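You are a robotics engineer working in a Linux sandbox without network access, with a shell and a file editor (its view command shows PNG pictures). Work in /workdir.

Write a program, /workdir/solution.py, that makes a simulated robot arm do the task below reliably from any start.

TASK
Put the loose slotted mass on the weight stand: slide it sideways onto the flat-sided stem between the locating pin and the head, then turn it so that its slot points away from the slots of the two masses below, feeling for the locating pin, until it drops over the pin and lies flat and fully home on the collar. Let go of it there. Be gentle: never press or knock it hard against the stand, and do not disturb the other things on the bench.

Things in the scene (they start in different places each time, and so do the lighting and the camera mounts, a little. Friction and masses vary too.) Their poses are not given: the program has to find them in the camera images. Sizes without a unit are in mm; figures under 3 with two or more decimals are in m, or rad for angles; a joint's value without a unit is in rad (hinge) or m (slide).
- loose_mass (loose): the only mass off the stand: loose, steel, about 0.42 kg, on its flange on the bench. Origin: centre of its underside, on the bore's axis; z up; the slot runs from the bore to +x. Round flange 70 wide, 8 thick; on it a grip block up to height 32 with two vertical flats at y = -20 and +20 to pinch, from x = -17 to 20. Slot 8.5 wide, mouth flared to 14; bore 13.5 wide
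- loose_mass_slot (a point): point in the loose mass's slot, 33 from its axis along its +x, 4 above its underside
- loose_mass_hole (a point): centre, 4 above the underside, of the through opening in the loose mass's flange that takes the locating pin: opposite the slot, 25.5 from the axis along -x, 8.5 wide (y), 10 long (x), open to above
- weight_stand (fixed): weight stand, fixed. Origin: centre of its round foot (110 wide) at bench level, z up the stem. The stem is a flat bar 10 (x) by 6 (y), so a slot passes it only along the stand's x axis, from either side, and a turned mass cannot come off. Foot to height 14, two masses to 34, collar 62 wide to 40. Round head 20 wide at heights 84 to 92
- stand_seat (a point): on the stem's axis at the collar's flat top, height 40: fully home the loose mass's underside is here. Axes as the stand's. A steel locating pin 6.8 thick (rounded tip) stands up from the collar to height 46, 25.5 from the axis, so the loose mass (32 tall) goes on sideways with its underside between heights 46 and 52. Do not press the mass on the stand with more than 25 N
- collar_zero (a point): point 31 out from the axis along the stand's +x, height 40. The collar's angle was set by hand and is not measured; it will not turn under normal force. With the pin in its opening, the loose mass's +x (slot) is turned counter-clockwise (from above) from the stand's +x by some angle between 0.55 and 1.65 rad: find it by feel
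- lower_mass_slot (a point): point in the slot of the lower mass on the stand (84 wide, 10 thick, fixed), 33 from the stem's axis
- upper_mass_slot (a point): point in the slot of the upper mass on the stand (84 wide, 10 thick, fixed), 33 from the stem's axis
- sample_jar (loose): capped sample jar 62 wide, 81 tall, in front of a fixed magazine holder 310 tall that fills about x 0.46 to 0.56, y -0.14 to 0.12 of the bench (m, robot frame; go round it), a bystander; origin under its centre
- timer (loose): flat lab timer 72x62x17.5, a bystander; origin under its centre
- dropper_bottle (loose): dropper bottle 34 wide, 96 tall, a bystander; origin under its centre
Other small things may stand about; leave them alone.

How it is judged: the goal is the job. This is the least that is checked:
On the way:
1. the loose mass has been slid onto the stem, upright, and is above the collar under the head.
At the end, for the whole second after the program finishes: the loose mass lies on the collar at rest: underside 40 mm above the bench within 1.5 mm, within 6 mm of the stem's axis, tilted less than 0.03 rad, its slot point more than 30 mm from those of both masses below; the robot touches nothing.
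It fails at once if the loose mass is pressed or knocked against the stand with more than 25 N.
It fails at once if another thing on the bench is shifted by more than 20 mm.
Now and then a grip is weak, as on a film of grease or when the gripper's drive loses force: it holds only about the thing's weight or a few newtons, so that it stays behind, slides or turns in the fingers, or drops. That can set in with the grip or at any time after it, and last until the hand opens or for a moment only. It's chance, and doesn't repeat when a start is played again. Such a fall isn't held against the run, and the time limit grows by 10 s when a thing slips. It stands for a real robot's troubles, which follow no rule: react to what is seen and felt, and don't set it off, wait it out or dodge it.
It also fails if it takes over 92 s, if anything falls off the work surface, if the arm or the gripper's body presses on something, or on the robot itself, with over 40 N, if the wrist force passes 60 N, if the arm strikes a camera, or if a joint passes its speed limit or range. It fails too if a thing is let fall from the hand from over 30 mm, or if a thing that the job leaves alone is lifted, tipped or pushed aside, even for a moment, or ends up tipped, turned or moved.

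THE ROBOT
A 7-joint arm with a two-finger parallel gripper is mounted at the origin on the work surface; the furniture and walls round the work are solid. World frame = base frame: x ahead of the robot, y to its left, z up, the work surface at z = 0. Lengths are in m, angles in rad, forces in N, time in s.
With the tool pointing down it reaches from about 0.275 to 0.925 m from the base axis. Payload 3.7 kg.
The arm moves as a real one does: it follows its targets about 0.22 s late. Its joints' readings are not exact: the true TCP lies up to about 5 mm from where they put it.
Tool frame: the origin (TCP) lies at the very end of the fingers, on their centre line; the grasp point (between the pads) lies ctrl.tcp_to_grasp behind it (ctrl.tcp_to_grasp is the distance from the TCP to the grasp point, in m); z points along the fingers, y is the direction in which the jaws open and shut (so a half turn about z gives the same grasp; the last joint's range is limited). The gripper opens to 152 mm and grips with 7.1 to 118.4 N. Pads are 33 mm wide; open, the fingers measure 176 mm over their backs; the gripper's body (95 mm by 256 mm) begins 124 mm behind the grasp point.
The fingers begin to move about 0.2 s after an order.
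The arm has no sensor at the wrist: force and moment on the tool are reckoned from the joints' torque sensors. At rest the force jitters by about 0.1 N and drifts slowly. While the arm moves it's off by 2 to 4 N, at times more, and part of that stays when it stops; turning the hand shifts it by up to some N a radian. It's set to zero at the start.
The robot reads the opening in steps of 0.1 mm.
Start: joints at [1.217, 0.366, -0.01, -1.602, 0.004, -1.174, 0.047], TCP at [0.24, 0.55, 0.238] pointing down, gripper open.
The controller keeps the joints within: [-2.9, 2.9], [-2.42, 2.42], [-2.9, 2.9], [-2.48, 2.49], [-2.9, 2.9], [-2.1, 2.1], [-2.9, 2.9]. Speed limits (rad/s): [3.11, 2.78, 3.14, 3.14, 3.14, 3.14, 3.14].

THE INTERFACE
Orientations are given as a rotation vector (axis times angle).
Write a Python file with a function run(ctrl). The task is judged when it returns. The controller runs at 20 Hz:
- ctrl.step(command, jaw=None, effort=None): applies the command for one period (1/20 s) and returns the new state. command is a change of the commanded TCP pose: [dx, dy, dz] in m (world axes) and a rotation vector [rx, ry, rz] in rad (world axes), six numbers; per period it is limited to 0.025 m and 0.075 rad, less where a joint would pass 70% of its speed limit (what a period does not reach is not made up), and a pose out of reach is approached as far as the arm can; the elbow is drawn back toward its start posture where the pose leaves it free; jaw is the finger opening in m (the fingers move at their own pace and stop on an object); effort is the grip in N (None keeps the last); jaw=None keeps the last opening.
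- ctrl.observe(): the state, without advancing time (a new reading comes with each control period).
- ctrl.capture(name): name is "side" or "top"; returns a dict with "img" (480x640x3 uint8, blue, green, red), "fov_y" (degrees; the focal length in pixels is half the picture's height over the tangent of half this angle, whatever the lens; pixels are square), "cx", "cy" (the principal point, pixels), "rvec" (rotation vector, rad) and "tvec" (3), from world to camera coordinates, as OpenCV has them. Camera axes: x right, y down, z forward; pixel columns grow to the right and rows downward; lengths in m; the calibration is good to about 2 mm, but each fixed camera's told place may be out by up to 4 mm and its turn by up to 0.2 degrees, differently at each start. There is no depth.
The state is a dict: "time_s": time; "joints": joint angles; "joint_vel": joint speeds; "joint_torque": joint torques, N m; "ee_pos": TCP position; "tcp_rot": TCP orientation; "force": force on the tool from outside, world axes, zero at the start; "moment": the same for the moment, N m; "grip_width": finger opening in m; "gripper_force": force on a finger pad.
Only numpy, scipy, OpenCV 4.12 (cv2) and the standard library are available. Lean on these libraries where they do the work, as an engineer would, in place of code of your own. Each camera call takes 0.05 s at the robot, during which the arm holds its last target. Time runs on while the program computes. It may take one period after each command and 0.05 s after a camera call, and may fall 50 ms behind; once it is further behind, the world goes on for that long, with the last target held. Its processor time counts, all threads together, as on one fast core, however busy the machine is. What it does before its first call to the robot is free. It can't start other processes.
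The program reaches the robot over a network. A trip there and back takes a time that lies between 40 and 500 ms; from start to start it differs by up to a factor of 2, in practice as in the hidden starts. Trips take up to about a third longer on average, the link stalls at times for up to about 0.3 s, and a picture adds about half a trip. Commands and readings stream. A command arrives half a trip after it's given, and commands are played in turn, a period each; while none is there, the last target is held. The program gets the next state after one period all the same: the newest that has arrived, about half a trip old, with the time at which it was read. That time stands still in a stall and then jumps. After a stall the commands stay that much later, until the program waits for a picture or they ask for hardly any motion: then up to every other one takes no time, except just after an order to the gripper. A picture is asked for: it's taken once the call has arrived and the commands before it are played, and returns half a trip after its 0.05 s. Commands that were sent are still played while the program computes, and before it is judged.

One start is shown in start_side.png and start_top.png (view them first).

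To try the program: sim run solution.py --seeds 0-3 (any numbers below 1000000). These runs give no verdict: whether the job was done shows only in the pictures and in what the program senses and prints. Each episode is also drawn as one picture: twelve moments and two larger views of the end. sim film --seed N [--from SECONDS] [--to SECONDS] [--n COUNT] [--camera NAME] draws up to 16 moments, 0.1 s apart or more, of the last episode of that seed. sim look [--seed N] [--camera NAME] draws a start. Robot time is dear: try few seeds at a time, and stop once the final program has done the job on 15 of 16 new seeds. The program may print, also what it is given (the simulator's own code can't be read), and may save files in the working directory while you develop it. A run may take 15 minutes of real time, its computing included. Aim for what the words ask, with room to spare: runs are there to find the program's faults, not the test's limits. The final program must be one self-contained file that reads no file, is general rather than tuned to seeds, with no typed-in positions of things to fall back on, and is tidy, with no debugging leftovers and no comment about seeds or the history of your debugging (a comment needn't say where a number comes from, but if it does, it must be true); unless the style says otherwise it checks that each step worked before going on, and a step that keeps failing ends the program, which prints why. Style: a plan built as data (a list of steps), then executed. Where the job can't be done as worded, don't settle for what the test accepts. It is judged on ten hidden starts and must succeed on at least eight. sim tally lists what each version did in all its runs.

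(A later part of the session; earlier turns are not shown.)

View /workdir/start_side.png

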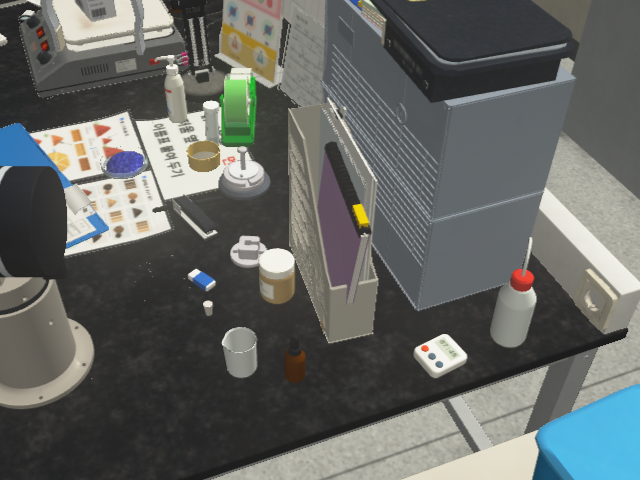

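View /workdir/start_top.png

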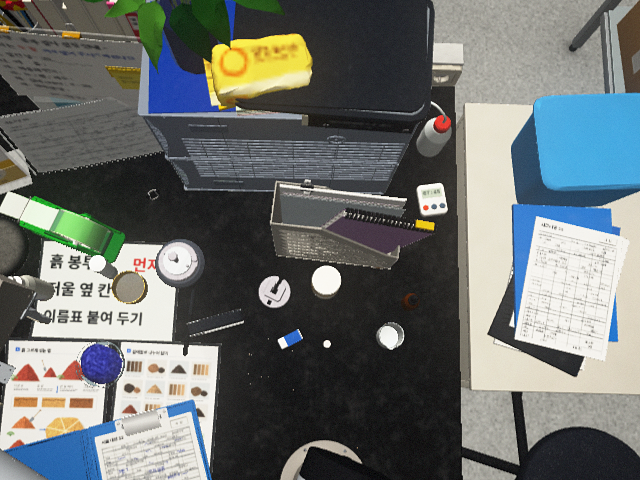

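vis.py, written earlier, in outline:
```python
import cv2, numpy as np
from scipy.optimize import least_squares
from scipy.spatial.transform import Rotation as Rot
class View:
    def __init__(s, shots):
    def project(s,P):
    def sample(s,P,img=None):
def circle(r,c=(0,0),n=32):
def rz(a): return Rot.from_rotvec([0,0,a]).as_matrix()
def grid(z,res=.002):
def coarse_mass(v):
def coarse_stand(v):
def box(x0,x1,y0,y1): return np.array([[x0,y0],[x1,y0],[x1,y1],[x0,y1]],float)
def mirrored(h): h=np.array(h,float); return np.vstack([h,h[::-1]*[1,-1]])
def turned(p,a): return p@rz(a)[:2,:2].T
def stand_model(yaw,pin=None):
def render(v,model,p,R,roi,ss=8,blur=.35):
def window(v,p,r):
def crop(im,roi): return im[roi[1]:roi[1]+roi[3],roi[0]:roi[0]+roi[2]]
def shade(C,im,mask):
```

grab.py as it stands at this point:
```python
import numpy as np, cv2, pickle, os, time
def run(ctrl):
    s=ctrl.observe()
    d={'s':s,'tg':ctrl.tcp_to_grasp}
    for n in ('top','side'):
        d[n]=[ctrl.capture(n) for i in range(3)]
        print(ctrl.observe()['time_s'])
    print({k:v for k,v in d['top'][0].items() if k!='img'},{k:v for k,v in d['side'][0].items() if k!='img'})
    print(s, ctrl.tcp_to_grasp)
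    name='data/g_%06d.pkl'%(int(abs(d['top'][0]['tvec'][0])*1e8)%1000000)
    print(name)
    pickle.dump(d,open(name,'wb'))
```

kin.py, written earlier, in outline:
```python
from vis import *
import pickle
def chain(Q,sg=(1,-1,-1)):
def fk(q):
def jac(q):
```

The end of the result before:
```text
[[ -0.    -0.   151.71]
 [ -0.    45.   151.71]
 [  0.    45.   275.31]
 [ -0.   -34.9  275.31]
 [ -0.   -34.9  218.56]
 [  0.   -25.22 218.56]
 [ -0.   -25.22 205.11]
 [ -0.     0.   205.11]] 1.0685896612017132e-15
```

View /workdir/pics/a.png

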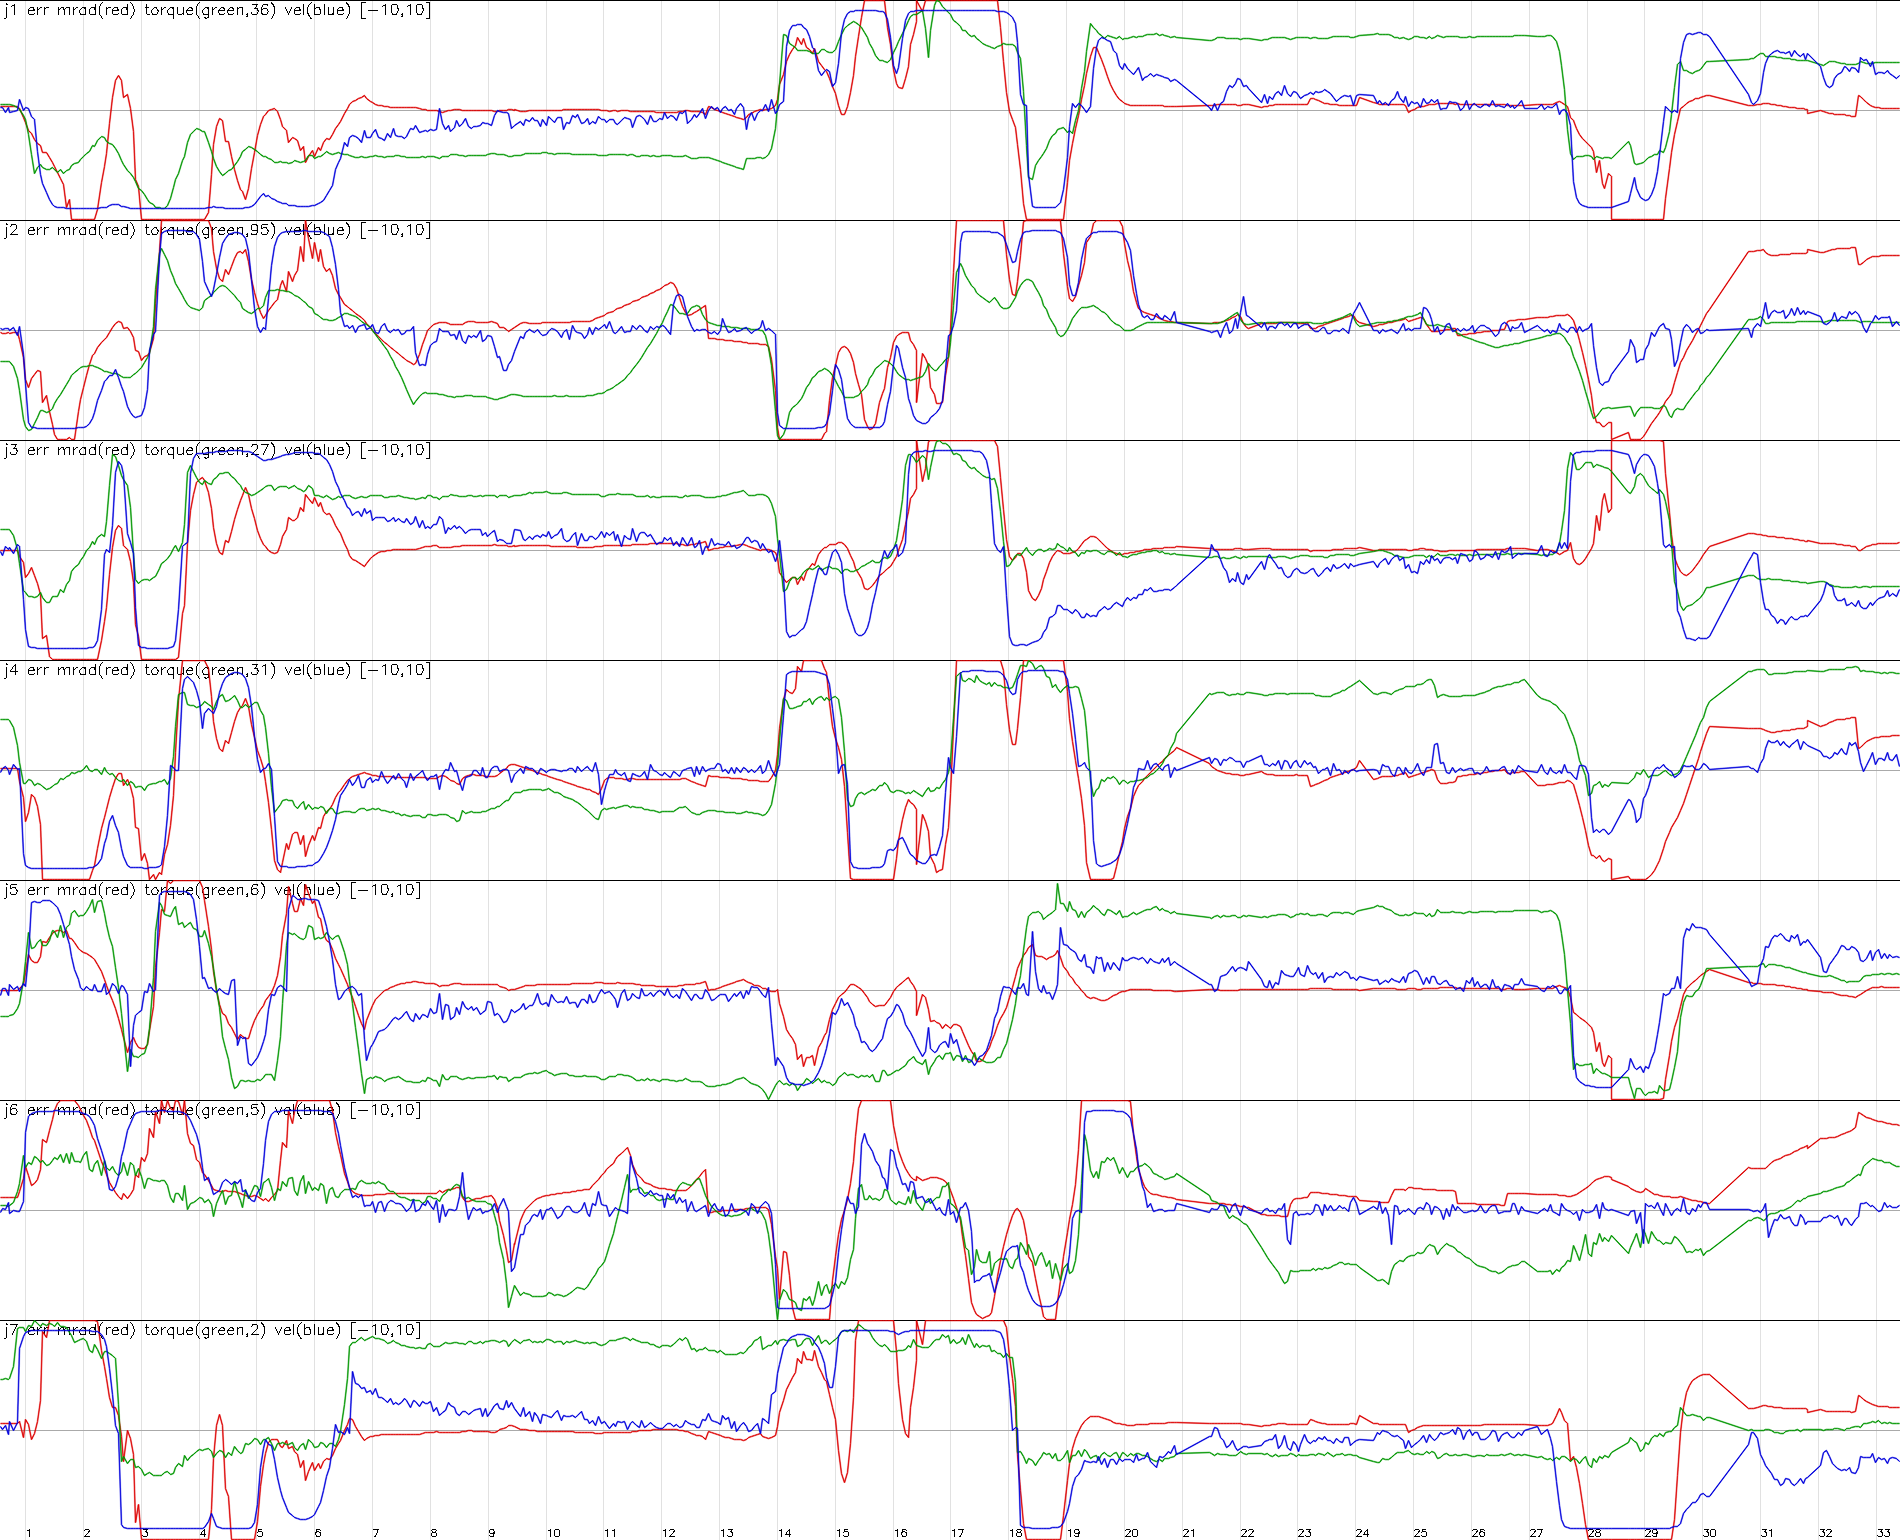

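```bash
cd /workdir; cat > t2.py <<'E'
from vis import *
import pickle,time,sys
from multiprocessing import Pool
cv2.setNumThreads(1)
np.set_printoptions(suppress=True,precision=2,linewidth=200)
D=[]
for i in range(8):
    d=pickle.load(open(f'data/s{i}.pkl','rb')); V=[View(d['top']),View(d['side'])]; s=coarse_stand(V[0]);X=[]
    for v in V:
        roi=window(v,[s[1],s[2],.045],27); im=crop(v.grey,roi)
        g=lambda x:render(v,stand_model(0),np.r_[x[:2],0],np.eye(3),roi);x=s[1:]
        for k in range(2):
            mask=cv2.dilate((g(x)[...,2:].sum(-1)>.5).astype('u1'),np.ones((5,5)))>0
            x,r=fit(lambda x:shade(g(x),im,mask)[0],x,[.0005,.0005])
        X.append(x)
    D.append((V,X))
def job(a):
    cam,ch,sh,blur,sharp=a; out=[]
    for V,X in D:
        v=V[cam];x=X[cam]
        roi=window(v,[*x,.05 if cam==0 else .046],6 if cam==0 else 5); im=crop(v.grey,roi); mask=np.ones(im.shape,bool)
        A,B=5-sh,3-sh
        st=mirrored([(A,B-ch),(A-ch,B),(ch-A,B),(-A,B-ch)])
        def g(p):
            C=render(v,[(turned(st,p[2]),40,84,1,1),(circle(10),84.5,91,2,3)],np.r_[p[:2],0],np.eye(3),roi,24,blur)
            return C+sharp*(C-cv2.GaussianBlur(C,(0,0),1.))
        R=[fit(lambda p:shade(g(p),im,mask)[0],[*x,y],[.0002,.0002,.05],12) for y in (-.4,0,.4)]
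        p,r=min(R,key=lambda k:np.mean(abs(k[1])))
        out.append([p[2],np.mean(abs(r)),*((p[:2]-x)*1e3)])
    return a,np.array(out)
J=[(c,ch,sh,b,s) for c in(0,1) for ch,sh in((.01,0),(.6,0),(1.2,0),(.01,.25)) for b,s in(((.2,0),(.2,.4),(.4,.4)) if c==0 else ((.2,0),(.4,0)))]
with Pool(4) as p:
    for a,o in p.map(job,J): print(a,o[:,0],round(np.median(o[:,1]),2),np.median(o[:,2:],0),o[:,2:].std(0))
E
time OMP_NUM_THREADS=1 python3 t2.py
cat > t3.py <<'E'
from vis import *
import pickle
log,sh=pickle.load(open('data/e2.pkl','rb'));l1,s1=pickle.load(open('data/e1.pkl','rb'))
o=[]
for S in (sh['e'],sh['g'],s1['c']):
    v=View(S['side']);s=S['s'];roi=window(v,s['ee_pos']+[0,0,.015],32);im=cv2.resize(crop(v.bgr,roi),None,fx=10,fy=10,interpolation=cv2.INTER_CUBIC).clip(0,255).astype('u1')
    R=Rot.from_rotvec(s['tcp_rot']).as_matrix();w=s['grip_width']/2
    for sg in(1,-1):
        for z in (0,-.05):
            P=np.c_[box(-.0165,.0165,sg*w,sg*(w+.012)),[z]*4]@R.T+s['ee_pos']
            cv2.polylines(im,[((v.project(P)-roi[:2]+.5)*10).astype('i4')],True,(0,0,255))
    o.append(im)
cv2.imwrite('pics/a.png',np.hstack(o))
E
python3 t3.py
```

View /workdir/pics/a.png

```text
(0, 0.01, 0, 0.2, 0) [-0.04  0.46 -0.09  0.17  0.12  0.15  0.02  0.01] 5.52 [0.94 0.41] [0.27 0.14]
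(0, 0.01, 0, 0.2, 0.4) [-0.07  0.45  0.02  0.15  0.12  0.13  0.02  0.03] 5.72 [1.1  0.38] [0.31 0.18]
(0, 0.01, 0, 0.4, 0.4) [-0.08  0.46 -0.08  0.17  0.12  0.12  0.02  0.03] 5.33 [0.93 0.38] [0.28 0.15]
(0, 0.6, 0, 0.2, 0) [-0.11  0.44 -0.13  0.17 -0.02  0.04  0.01 -0.04] 5.36 [0.97 0.41] [0.24 0.16]
(0, 0.6, 0, 0.2, 0.4) [-0.1   0.44 -0.1   0.15 -0.08  0.   -0.   -0.01] 5.58 [1.   0.36] [0.26 0.19]
(0, 0.6, 0, 0.4, 0.4) [-0.11  0.45 -0.12  0.17 -0.08  0.03 -0.01 -0.05] 5.15 [0.97 0.38] [0.27 0.17]
(0, 1.2, 0, 0.2, 0) [-0.17  0.43 -0.16  0.19 -0.11 -0.04 -0.04 -0.12] 5.28 [0.94 0.38] [0.23 0.19]
(0, 1.2, 0, 0.2, 0.4) [-0.14  0.45 -0.14  0.17 -0.09 -0.03 -0.04 -0.12] 5.64 [0.9  0.35] [0.26 0.19]
(0, 1.2, 0, 0.4, 0.4) [-0.17  0.42 -0.18  0.19 -0.1  -0.04 -0.06 -0.11] 5.18 [0.96 0.36] [0.25 0.18]
(0, 0.01, 0.25, 0.2, 0) [-0.1   0.43 -0.25  0.19  0.03  0.06 -0.   -0.01] 5.48 [0.85 0.25] [0.28 0.14]
(0, 0.01, 0.25, 0.2, 0.4) [-0.08  0.43 -0.26  0.16 -0.    0.01  0.    0.03] 5.75 [0.94 0.19] [0.31 0.15]
(0, 0.01, 0.25, 0.4, 0.4) [-0.08  0.43 -0.26  0.19  0.02  0.03 -0.   -0.02] 5.34 [0.94 0.22] [0.29 0.14]
(1, 0.01, 0, 0.2, 0) [ 0.82  0.78 -0.31 -0.3  -0.39 -0.27 -0.33 -0.32] 4.23 [0.52 1.37] [0.43 0.72]
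(1, 0.01, 0, 0.4, 0) [ 0.82  0.78 -0.31 -0.29 -0.4  -0.26 -0.34 -0.33] 3.79 [0.53 1.41] [0.4  0.73]
(1, 0.6, 0, 0.2, 0) [ 0.73  0.65 -0.31 -0.3   0.61 -0.25 -0.32 -0.31] 4.2 [0.5  1.31] [0.42 0.75]
(1, 0.6, 0, 0.4, 0) [ 0.74  0.66 -0.32 -0.28  0.64 -0.24 -0.33 -0.33] 3.69 [0.51 1.34] [0.41 0.74]
(1, 1.2, 0, 0.2, 0) [ 0.53  0.43 -0.31  0.33 -0.4   0.16 -0.31 -0.31] 4.01 [0.4  1.24] [0.38 0.55]
(1, 1.2, 0, 0.4, 0) [ 0.56  0.43 -0.33  0.32 -0.39  0.01 -0.31 -0.32] 3.44 [0.41 1.23] [0.35 0.56]
(1, 0.01, 0.25, 0.2, 0) [-0.36  0.65 -0.39 -0.18  0.59 -0.12 -0.24 -0.41] 4.06 [0.26 0.97] [0.4  0.52]
(1, 0.01, 0.25, 0.4, 0) [-0.35  0.66 -0.38 -0.18  0.62 -0.11 -0.24 -0.4 ] 3.46 [0.28 1.01] [0.4  0.58]

real	0m8.511s
user	0m21.306s
sys	0m0.259s
```

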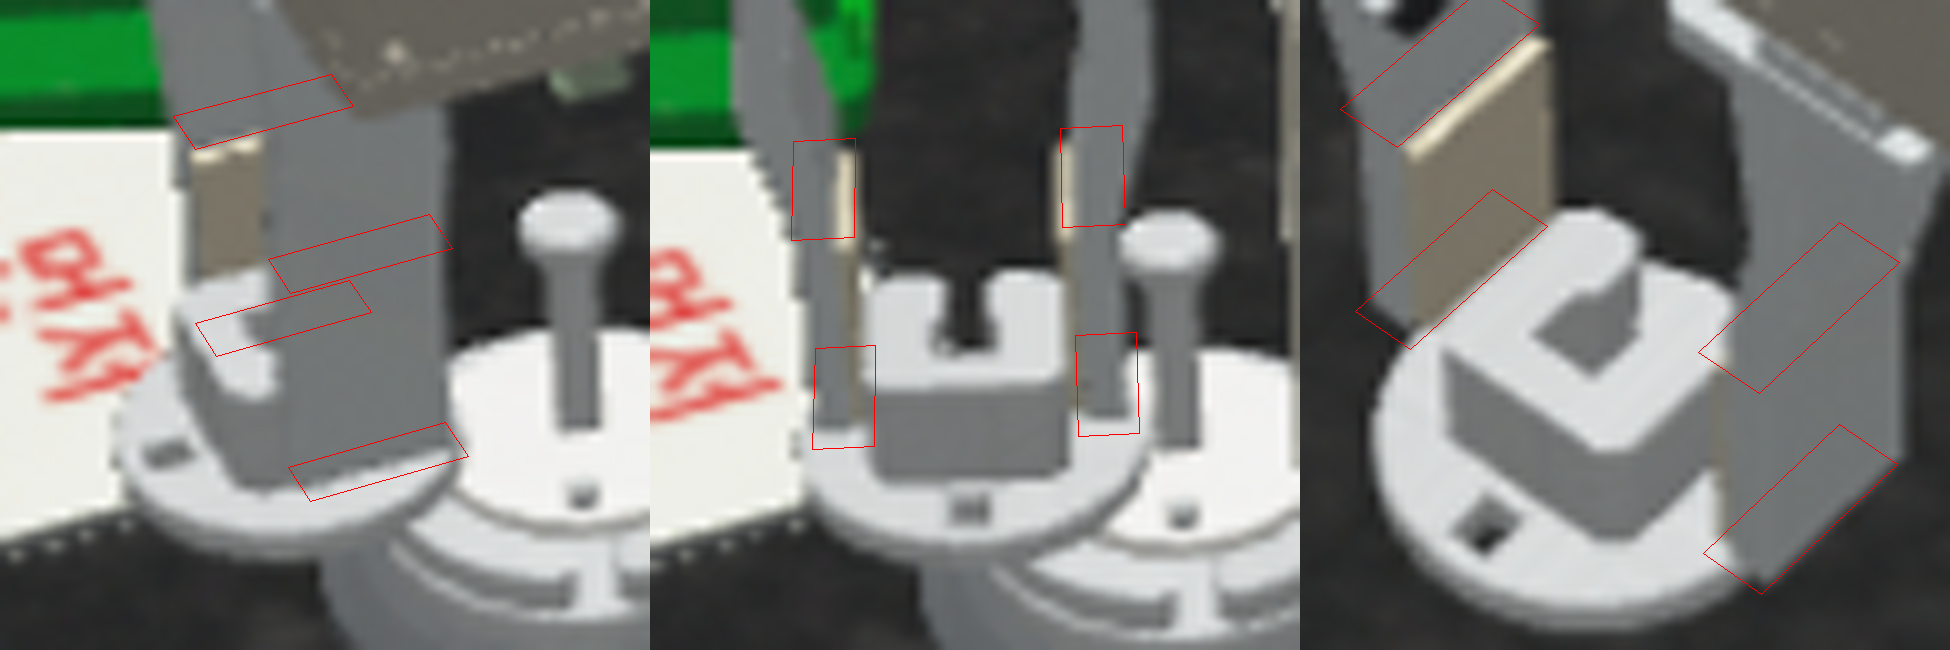

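```bash
cd /workdir; cat > grab.py <<'E'
import pickle
def run(ctrl):
    d={'top':[ctrl.capture('top') for i in range(3)],'side':[ctrl.capture('side')]}
    name='data/g_%06d.pkl'%(int(abs(d['top'][0]['tvec'][0])*1e8)%1000000)
    print(name)
    pickle.dump(d,open(name,'wb'))
E
i=8; for f in $(sim run grab.py --seeds 8-23 | grep -o 'data/g_.*'); do mv $f data/s$i.pkl; i=$((i+1)); done
cat > t4.py <<'E'
from vis import *
import pickle,time,sys
from multiprocessing import Pool
cv2.setNumThreads(1)
np.set_printoptions(suppress=True,precision=2,linewidth=200)
def smodel(g,yaw):
    cb,ce,mb,me,h0,h1,h2,hr,hr2,ch=g
    st=mirrored([(5,3-ch),(5-ch,3),(ch-5,3),(-5,3-ch)])
    return [(circle(55),0,6,1,1),(circle(42),14,34-mb,2,3),(circle(42-me),34-mb,34,2,2),(circle(31),34,40-cb,4,3),(circle(31-ce),40-cb,40,4,4),(turned(st,yaw),40,86,5,5),(circle(hr),h0,h1,6,5),(circle(hr2),h1,h2,6,6)]
def mmodel(g,yaw):
    fb,fe,bb,c1,c2,m1,m2=g
    fl=lambda r:mirrored([(-6.75,6.75),(6.75,6.75),(6.75,4.25),(m1,4.25),*np.c_[r*np.cos(arc),r*np.sin(arc)]])
    bl=mirrored([(-6.75,6.75),(6.75,6.75),(6.75,4.25),(m2,4.25),(20,7),(20,20-c1),(20-c1,20),(c2-17,20),(-17,20-c2)])
    return [(turned(o,yaw),*r) for o,*r in [(fl(35+fe),0,8-fb,1,2),(fl(35+fe),8-fb,8,1,1),(box(-30.5,-20.5,-4.25,4.25),8,8,3,3),(bl,8,32-bb,1,2),(bl,32-bb,32,1,1)]]
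def job(a):
    i,cam,kind,g,x=a
    d=pickle.load(open(f'data/s{i}.pkl','rb')); v=View(d[cam]); mod=smodel if kind=='s' else mmodel
    if x is None: x=[*coarse_stand(View(d['top']))[1:],0.1] if kind=='s' else coarse_mass(View(d['top']))[1:]
    roi=window(v,[*x[:2],.05 if kind=='s' else .012],29); im=crop(v.grey,roi)
    R=lambda x,g:render(v,mod(g,x[2]),np.r_[x[:2],0],np.eye(3),roi,8,.4 if cam=='side' else .3)
    st=np.array([.0004,.0004,.08 if kind=='s' else .02])
    for k in range(2):
        mask=cv2.dilate((R(x,g)[...,2 if kind=='s' else 1:].sum(-1)>.5).astype('u1'),np.ones((5,5)))>0
        f=lambda x,g=g:shade(R(x,g),im,mask)[0]
        x,r=fit(f,x,st)
    w=(1+(r/15)**2)**-.35
    Jx=np.stack([(f(x+e)-f(x-e))*w for e in np.diag(st)],1);Jg=np.stack([(f(x,g+e)-f(x,g-e))*w/.6 for e in np.eye(len(g))*.3],1)
    Jg-=Jx@np.linalg.lstsq(Jx,Jg,rcond=None)[0]
    return x,Jg,r*w,np.mean(abs(r))
with Pool(4) as p:
  for kind,g in(('s',[1,.5,1,.5,85,88,92,10,8,1.2]),('m',[.5,0,.5,3,3,29,16])):
    g=np.array(g,float);I=[(i,c) for i in range(24) for c in('top','side')];X=[None]*48
    for it in range(6):
        o=p.map(job,[(i,c,kind,g,x) for (i,c),x in zip(I,X)]);X=[k[0] for k in o]
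        use=[k for k,(i,c) in zip(o,I) if c=='top' or k[0][0]<.512]
        g=g-np.linalg.lstsq(np.vstack([k[1] for k in use]),np.concatenate([k[2] for k in use]),rcond=1e-3)[0];print(g,np.mean([k[3] for k in use]))
    for i in range(24): print(i,X[2*i]*[1e3,1e3,1],(X[2*i+1]-X[2*i])[:2]*1e3,X[2*i+1][2].round(2),o[2*i][3].round(1),o[2*i+1][3].round(1))
E
time OMP_NUM_THREADS=1 python3 t4.py
```

```text
[ 1.33  1.85  1.19  0.8  85.07 88.48 90.89  9.85  8.45  1.44] 9.680337598971178
[ 1.57  3.65  1.39  1.29 85.16 88.81 90.55  9.75  8.51  1.57] 9.410808297475413
[ 1.77  3.65  1.55  1.71 85.13 89.06 90.26  9.69  8.57  1.62] 9.211155866359647
[ 1.92  3.65  1.69  2.15 85.05 89.16 90.04  9.63  8.69  1.63] 9.094835889712659
[ 2.04  3.65  1.83  2.45 84.92 89.16 90.04  9.58  8.6   1.64] 9.009093105347223
[ 2.14  3.65  1.95  2.68 84.79 89.12 89.97  9.56  8.58  1.64] 8.977664038460281
0 [523.97 271.8   -0.21] [-5.8   1.56] 0.39 7.7 18.2
1 [504.17 330.5    0.44] [ 4.64 -7.38] -1.02 7.6 11.7
2 [483.02 275.54  -0.29] [-1.89  8.14] 0.33 7.0 15.9
3 [459.57 266.06   0.25] [ 1.51 -0.63] -0.28 8.2 19.0
4 [551.26 293.24  -0.21] [ 1.21 -5.63] 0.21 5.8 28.0
5 [539.38 314.42  -0.02] [-1.09  4.89] 0.12 6.2 20.9
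6 [508.51 277.65  -0.12] [7.17 7.2 ] -0.89 5.5 14.9
7 [516.82 321.59  -0.16] [-0.12  4.89] 0.32 5.4 9.4
8 [485.68 326.93   0.4 ] [1.92 1.6 ] 0.35 5.9 13.2
9 [550.91 274.19   0.35] [-9.2   1.07] 2.35 5.7 28.9
10 [556.07 268.06  -0.15] [-0.32  5.62] -0.01 7.1 24.1
11 [458.94 289.26  -0.3 ] [6.63 8.25] 0.2 7.6 15.6
12 [478.23 328.14  -0.1 ] [-3.16  1.81] 0.33 5.9 17.2
13 [552.3  321.01  -0.11] [-8.4  -1.18] 0.34 6.0 24.4
14 [539.43 284.05   0.36] [-0.04 -7.48] -0.48 7.5 26.4
15 [527.29 317.54  -0.35] [-0.76 -2.23] 0.31 5.6 18.4
16 [509.38 280.99  -0.03] [6.1  4.13] 2.34 6.0 19.0
17 [540.01 264.26   0.09] [-0.41 -6.44] 0.72 5.9 31.1
18 [494.77 311.15  -0.11] [-1.79  4.87] 0.35 8.7 13.3
19 [497.53 329.08  -0.27] [-1.24 -2.5 ] 0.35 6.5 13.0
20 [479.42 282.29  -0.16] [1.34 0.9 ] -0.12 8.5 16.9
21 [540.81 303.36  -0.19] [-7.25 -6.83] 0.19 5.7 19.5
22 [489.49 262.77   0.22] [2.56 8.57] 0.13 5.3 10.8
23 [527.93 298.05  -0.13] [-7.15  3.96] 0.34 7.5 16.9
[ 0.58 -0.08  0.28  3.62  3.56 29.52 16.17] 7.888391213000754
[ 0.64 -0.13  0.19  4.04  3.89 29.93 16.24] 7.519192433541842
[ 0.7  -0.16  0.25  4.34  4.05 30.19 16.29] 7.379424260984635
[ 0.73 -0.18  0.24  4.47  4.16 30.34 16.32] 7.3254144218777215
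[ 0.75 -0.19  0.25  4.57  4.19 30.43 16.29] 7.313293452083765
[ 0.74 -0.2   0.24  4.63  4.2  30.54 16.28] 7.310980031245431
0 [ 388.05 -166.1     0.43] [-5.    0.92] 0.43 8.0 5.5
1 [ 394.23 -186.82   -0.44] [ 4.34 -7.91] -0.43 7.9 5.8
2 [401.94 130.19   0.56] [-1.74  5.3 ] 0.56 8.4 6.1
3 [ 394.36 -169.45   -0.26] [0.72 1.17] -0.25 8.3 6.2
4 [397.18 125.63   0.56] [ 1.26 -7.45] 0.56 7.2 4.9
5 [ 399.17 -155.59   -0.14] [-0.56  0.91] -0.12 7.7 5.6
6 [ 400.13 -160.67   -0.54] [4.01 4.41] -0.54 6.6 5.2
7 [ 391.19 -180.17    0.59] [-1.74  3.  ] 0.59 7.4 5.4
8 [394.73 115.37  -0.29] [1.55 0.24] -0.29 8.0 8.6
9 [408.25 129.72  -0.22] [-8.84  0.3 ] -0.21 8.4 5.0
10 [400.78 121.52  -0.42] [-1.9   4.81] -0.42 7.2 5.0
11 [ 383.83 -202.37    0.2 ] [7.77 3.82] 0.22 7.8 5.9
12 [ 388.14 -181.95   -0.05] [-0.8  -1.24] -0.03 8.0 5.6
13 [409.05 131.76   0.03] [-8.76 -2.06] 0.02 7.4 13.6
14 [ 394.91 -181.78   -0.32] [-0.42 -6.51] -0.31 8.5 6.4
15 [ 400.23 -207.03   -0.13] [-1.61 -1.7 ] -0.13 7.2 6.4
16 [392.97 117.19   0.2 ] [6.13 2.03] 0.2 7.8 9.0
17 [ 396.52 -158.47    0.08] [ 0.24 -6.14] 0.1 6.5 5.6
18 [405.27 121.21   0.29] [-2.48  1.55] 0.29 8.4 14.0
19 [ 396.13 -161.59   -0.08] [-0.95 -5.03] -0.06 7.6 5.9
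20 [400.71 119.56   0.38] [ 1.99 -0.53] 0.38 8.4 9.1
21 [ 391.91 -155.06   -0.33] [-6.46 -6.14] -0.32 7.1 5.2
22 [400.52 117.86  -0.09] [1.96 6.36] -0.09 8.1 8.6
23 [ 390.97 -194.81    0.03] [-4.03  2.28] 0.05 8.1 6.4

real	0m33.439s
user	2m3.658s
sys	0m2.055s
```

View /workdir/pics/film_10_0.png

```bash
cd /workdir; cat > t5.py <<'E'
from vis import *
import pickle
np.set_printoptions(suppress=True,precision=2,linewidth=200)
# super-resolved mean appearance of the stand, aligned on the stem
acc={'top':[],'side':[]}
def st(ch): return mirrored([(5,3-ch),(5-ch,3),(ch-5,3),(-5,3-ch)])
for i in range(24):
    d=pickle.load(open(f'data/s{i}.pkl','rb')); s=coarse_stand(View(d['top']))
    v=View(d['side']);e=[]
    for y,z1 in((.12,.28),(-.14,.09)):
        X,Z=np.meshgrid(np.arange(.44,.51,.001),np.linspace(.02,z1,40));pr=np.median(v.sample(np.stack([X,X*0+y,Z],-1)),0);g=pr[4:]-pr[:-4];e.append((X[0,2+g.argmax()],g.max()))
    print(i,np.round(s,3),np.ravel(e)*[1e3,1,1e3,1])
    for cam in acc:
        if cam=='side' and s[1]>.52: continue
        v=View(d[cam]);roi=window(v,[s[1],s[2],.045],27); im=crop(v.grey,roi)
        g=lambda x:render(v,stand_model(0),np.r_[x[:2],0],np.eye(3),roi);x=s[1:]
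        for k in range(2):
            mask=cv2.dilate((g(x)[...,2:].sum(-1)>.5).astype('u1'),np.ones((5,5)))>0
            x,r=fit(lambda x:shade(g(x),im,mask)[0],x,[.0005,.0005])
        c=np.r_[x,.04];w=c-v.eye;w/=np.linalg.norm(w);a=np.cross(w,[0,0,1]);a/=np.linalg.norm(a);b=np.cross(w,a)
        U,W=np.meshgrid(*[np.arange(-400,400)*.00015]*2);P=c+U[...,None]*a+W[...,None]*b
        full=v.grey.copy();crop(full,roi)[:]=g(x)@shade(g(x),im,mask)[1]
        acc[cam].append(np.vstack([v.sample(P),v.sample(P,full)]))
im=np.hstack([np.mean(a,0) for a in acc.values()]).astype('u1');im[::100,::4]=0
cv2.imwrite('pics/a.png',im)
E
python3 t5.py
```

View /workdir/pics/a.png

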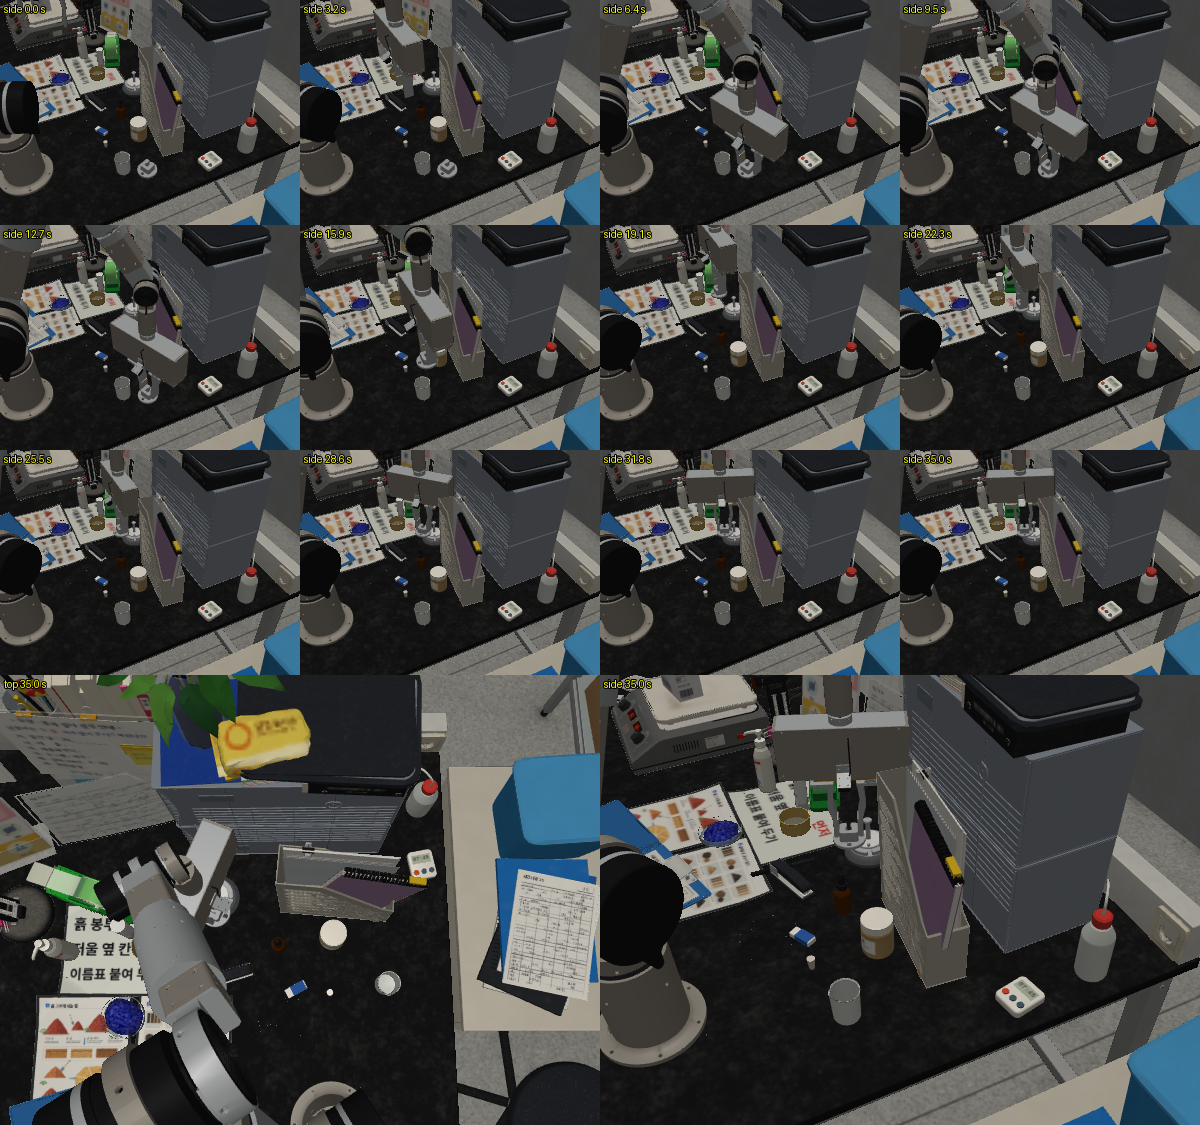

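```text
0 [0.92 0.52 0.27] [482.    71.15 442.    48.3 ]
1 [0.9  0.5  0.33] [488.    76.3  445.    62.98]
2 [0.9  0.48 0.28] [484.    62.24 447.    59.63]
3 [0.92 0.46 0.27] [488.    62.69 445.    60.51]
4 [0.86 0.55 0.29] [491.    57.69 442.    50.73]
5 [0.89 0.54 0.31] [488.    71.08 444.    52.73]
6 [0.91 0.51 0.28] [487.    67.55 448.    59.84]
7 [0.88 0.52 0.32] [487.    63.04 442.    41.06]
8 [0.91 0.49 0.33] [492.    48.51 447.    51.11]
9 [0.91 0.55 0.27] [485.    59.29 442.    31.57]
10 [0.88 0.56 0.27] [480.    58.87 442.    65.92]
11 [0.9  0.46 0.29] [485.    50.85 445.    53.97]
12 [0.9  0.48 0.33] [487.    62.96 444.    50.29]
13 [0.91 0.55 0.32] [482.    76.06 443.    60.95]
14 [0.92 0.54 0.28] [483.    79.91 443.    74.14]
15 [0.91 0.53 0.32] [483.    71.86 445.    51.56]
16 [0.92 0.51 0.28] [485.    68.53 446.    45.28]
17 [0.89 0.54 0.26] [481.    84.5  442.    58.57]
18 [0.91 0.49 0.31] [482.    71.65 443.    75.25]
19 [0.88 0.5  0.33] [485.    68.36 445.    68.88]
20 [0.92 0.48 0.28] [486.   105.73 445.    83.92]
21 [0.88 0.54 0.3 ] [488.    78.05 442.    35.87]
22 [0.93 0.49 0.26] [490.    49.33 445.    54.34]
23 [0.91 0.53 0.3 ] [479.    70.45 442.    14.  ]
```

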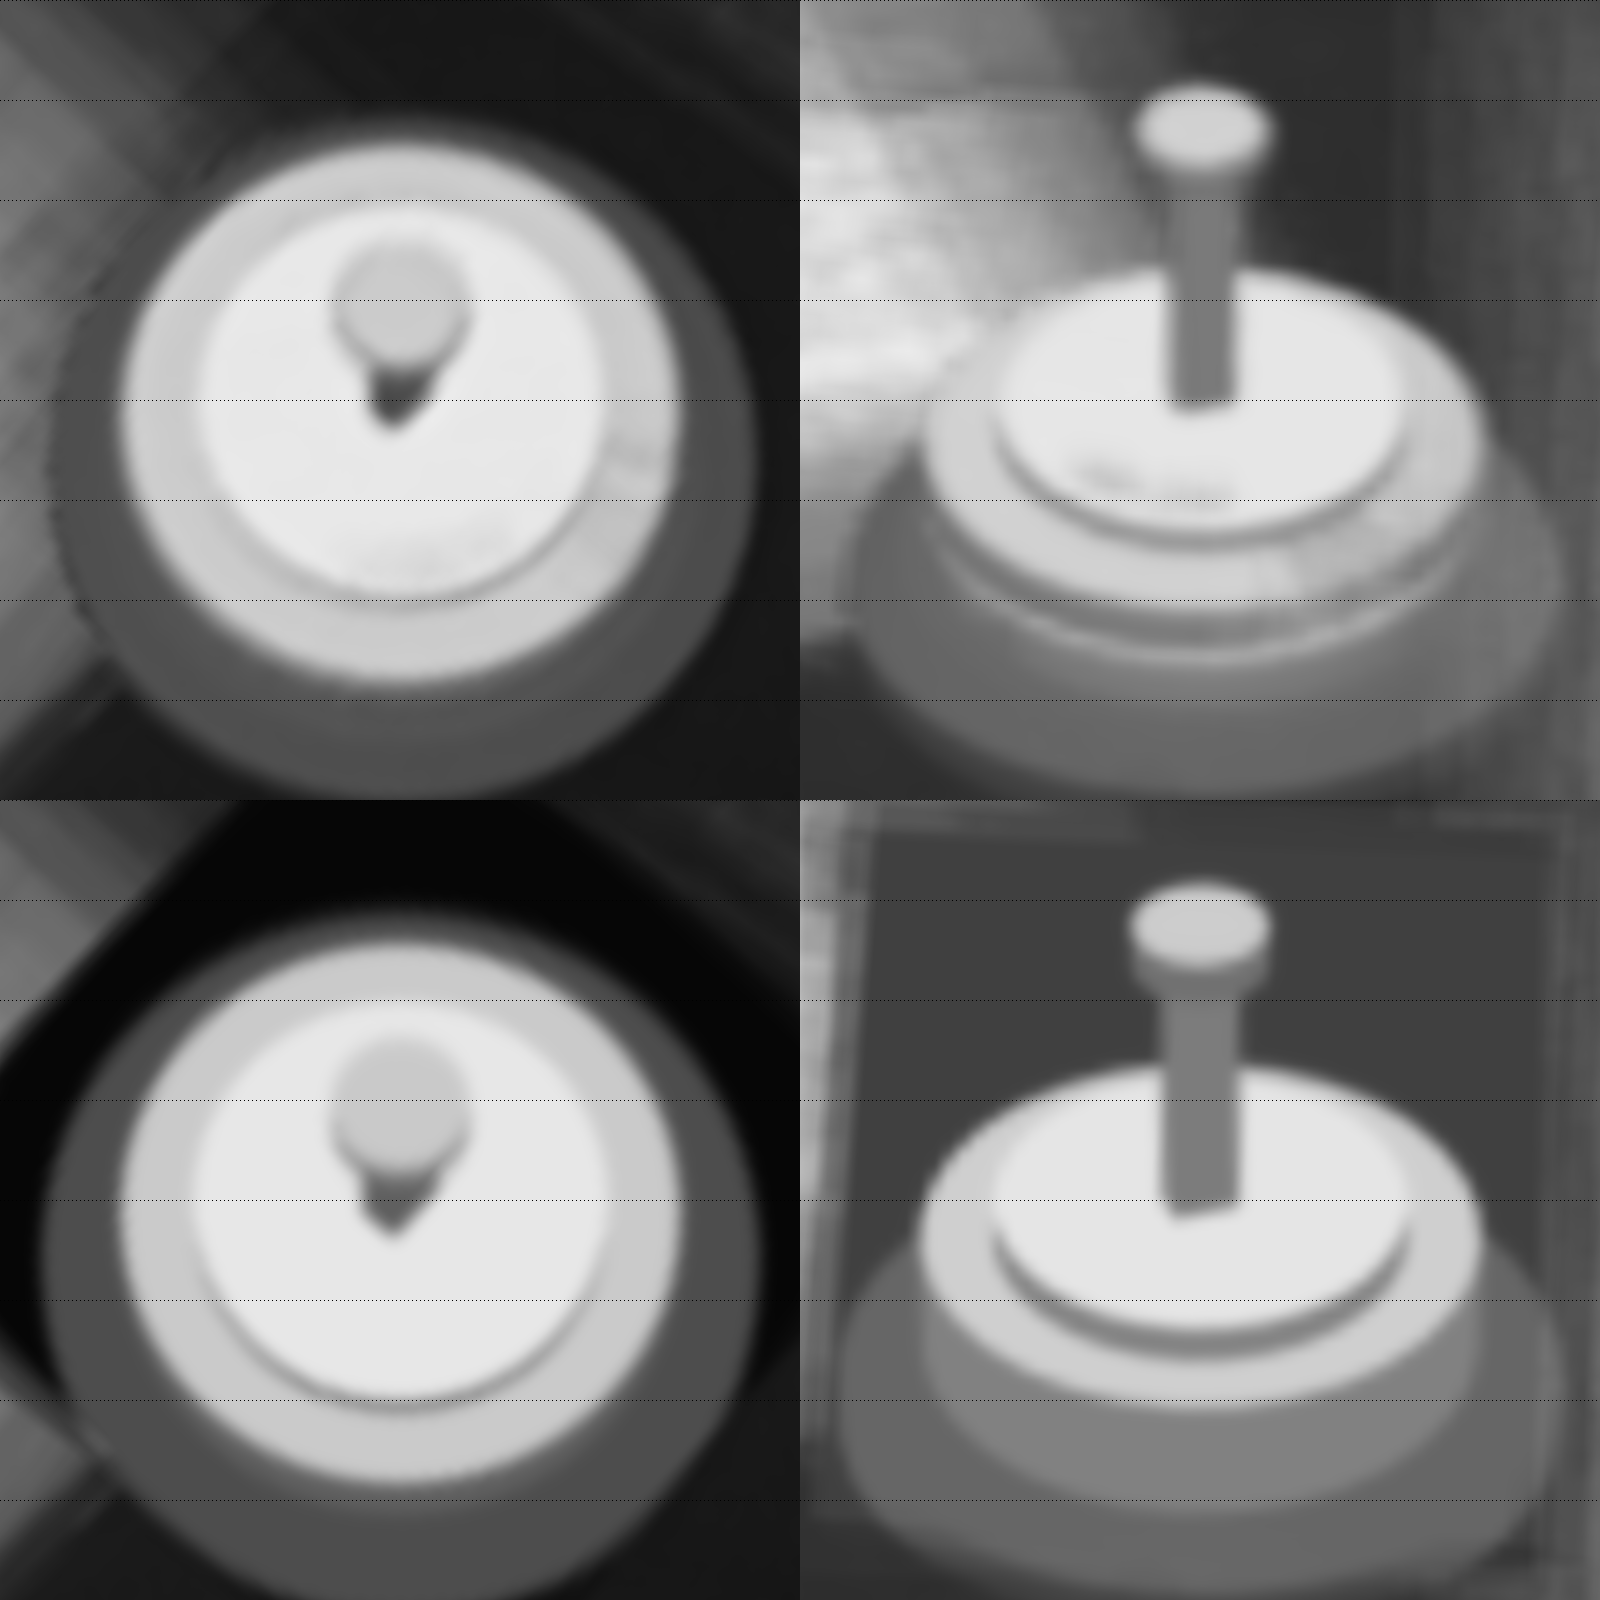

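```bash
cd /workdir; cat > t6.py <<'E'
from kin import *
np.set_printoptions(suppress=True,precision=4,linewidth=200)
l1,_=pickle.load(open('data/e1.pkl','rb'))
L=[s for t,c,s in l1 if not t]
F=np.array([s['force'] for s in L]);M=np.array([s['moment'] for s in L]);R=Rot.from_rotvec([s['tcp_rot'] for s in L]);O=chain(np.array([s['joints'] for s in L]))
for n,W in [('world',O[0]),('j1',O[1]),('j6',O[6]),('tool',R)]:
    f,m=W.inv().apply(F),W.inv().apply(M)
    A=np.stack([np.cross(e,f) for e in np.eye(3)],-1).reshape(-1,3);r=np.linalg.lstsq(A,m.ravel(),rcond=None)[0];print(n,r,(A@r-m.ravel()).reshape(-1,3).std(0))
Js=np.array([jac(s['joints']) for s in L])
for lev in (0,.1,.2,.25,.3):
    Mt=M+np.cross(R.apply([0,0,-lev]),F);tau=np.einsum('nij,ni->nj',Js,np.c_[F,Mt]);print(lev,tau.std(0),np.diff(tau,axis=0).std(0))
res=M-np.cross([0,0,-.167],F)
T=np.array([s['time_s'] for s in L])
plot([('F',F.T,-8,8),('res',res.T,-.4,.4),('resxy',res.T[:2],-.15,.15),('yaw',[np.array([c[3] for t,c,s in l1 if not t])],0,1.5)],T,'pics/a.png',H=250)
dF,dM=np.diff(F,axis=0),np.diff(M,axis=0)
for a in range(10,200,27): print(round(T[a],1),np.linalg.lstsq(dF[a:a+27],dM[a:a+27],rcond=None)[0].T.ravel().round(3))
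E
python3 t6.py
```

View /workdir/pics/a.png

```text
world [ 0.007   0.0477 -0.1673] [0.0383 0.0336 0.0436]
j1 [ 0.0383  0.0215 -0.1699] [0.0329 0.0592 0.0541]
j6 [-0.0281  0.0339  0.1704] [0.037  0.0562 0.0528]
tool [ 0.0149 -0.0453  0.1675] [0.0358 0.0228 0.0149]
0 [1.3094 1.0349 1.453  2.7217 1.4561 1.804  0.15  ] [0.4794 0.5689 0.5668 1.0744 0.5198 0.6409 0.0535]
0.1 [1.3091 0.7899 1.4178 2.4213 1.197  1.4921 0.15  ] [0.4794 0.5083 0.5439 0.9711 0.4315 0.5299 0.0535]
0.2 [1.3087 0.5673 1.3837 2.1218 0.9381 1.1804 0.15  ] [0.4793 0.4633 0.5212 0.8696 0.3433 0.419  0.0535]
0.25 [1.3086 0.4746 1.3671 1.9725 0.8088 1.0245 0.15  ] [0.4792 0.4482 0.51   0.8197 0.2993 0.3636 0.0535]
0.3 [1.3084 0.4061 1.3507 1.8235 0.6796 0.8687 0.15  ] [0.4792 0.4388 0.4988 0.7705 0.2554 0.3084 0.0535]
1.1 [-0.008  0.166  0.037 -0.166 -0.001  0.019 -0.036 -0.011 -0.003]
2.4 [ 0.003  0.161  0.054 -0.171  0.    -0.01  -0.046  0.012  0.002]
3.8 [-0.007  0.156  0.045 -0.157  0.011 -0.01  -0.041  0.018  0.002]
5.6 [ 0.     0.168  0.038 -0.165  0.006  0.011 -0.045  0.004  0.006]
6.9 [-0.007  0.172  0.028 -0.171 -0.001  0.036 -0.025 -0.038  0.002]
8.7 [-0.003  0.171  0.044 -0.158 -0.     0.021 -0.038 -0.014  0.007]
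10.0 [ 0.     0.167  0.049 -0.173  0.001  0.01  -0.047 -0.008  0.001]
Traceback (most recent call last):
  File "/workdir/t6.py", line 16, in <module>
    for a in range(10,200,27): print(round(T[a],1),np.linalg.lstsq(dF[a:a+27],dM[a:a+27],rcond=None)[0].T.ravel().round(3))
                                           ~^^^
IndexError: index 199 is out of bounds for axis 0 with size 194
```

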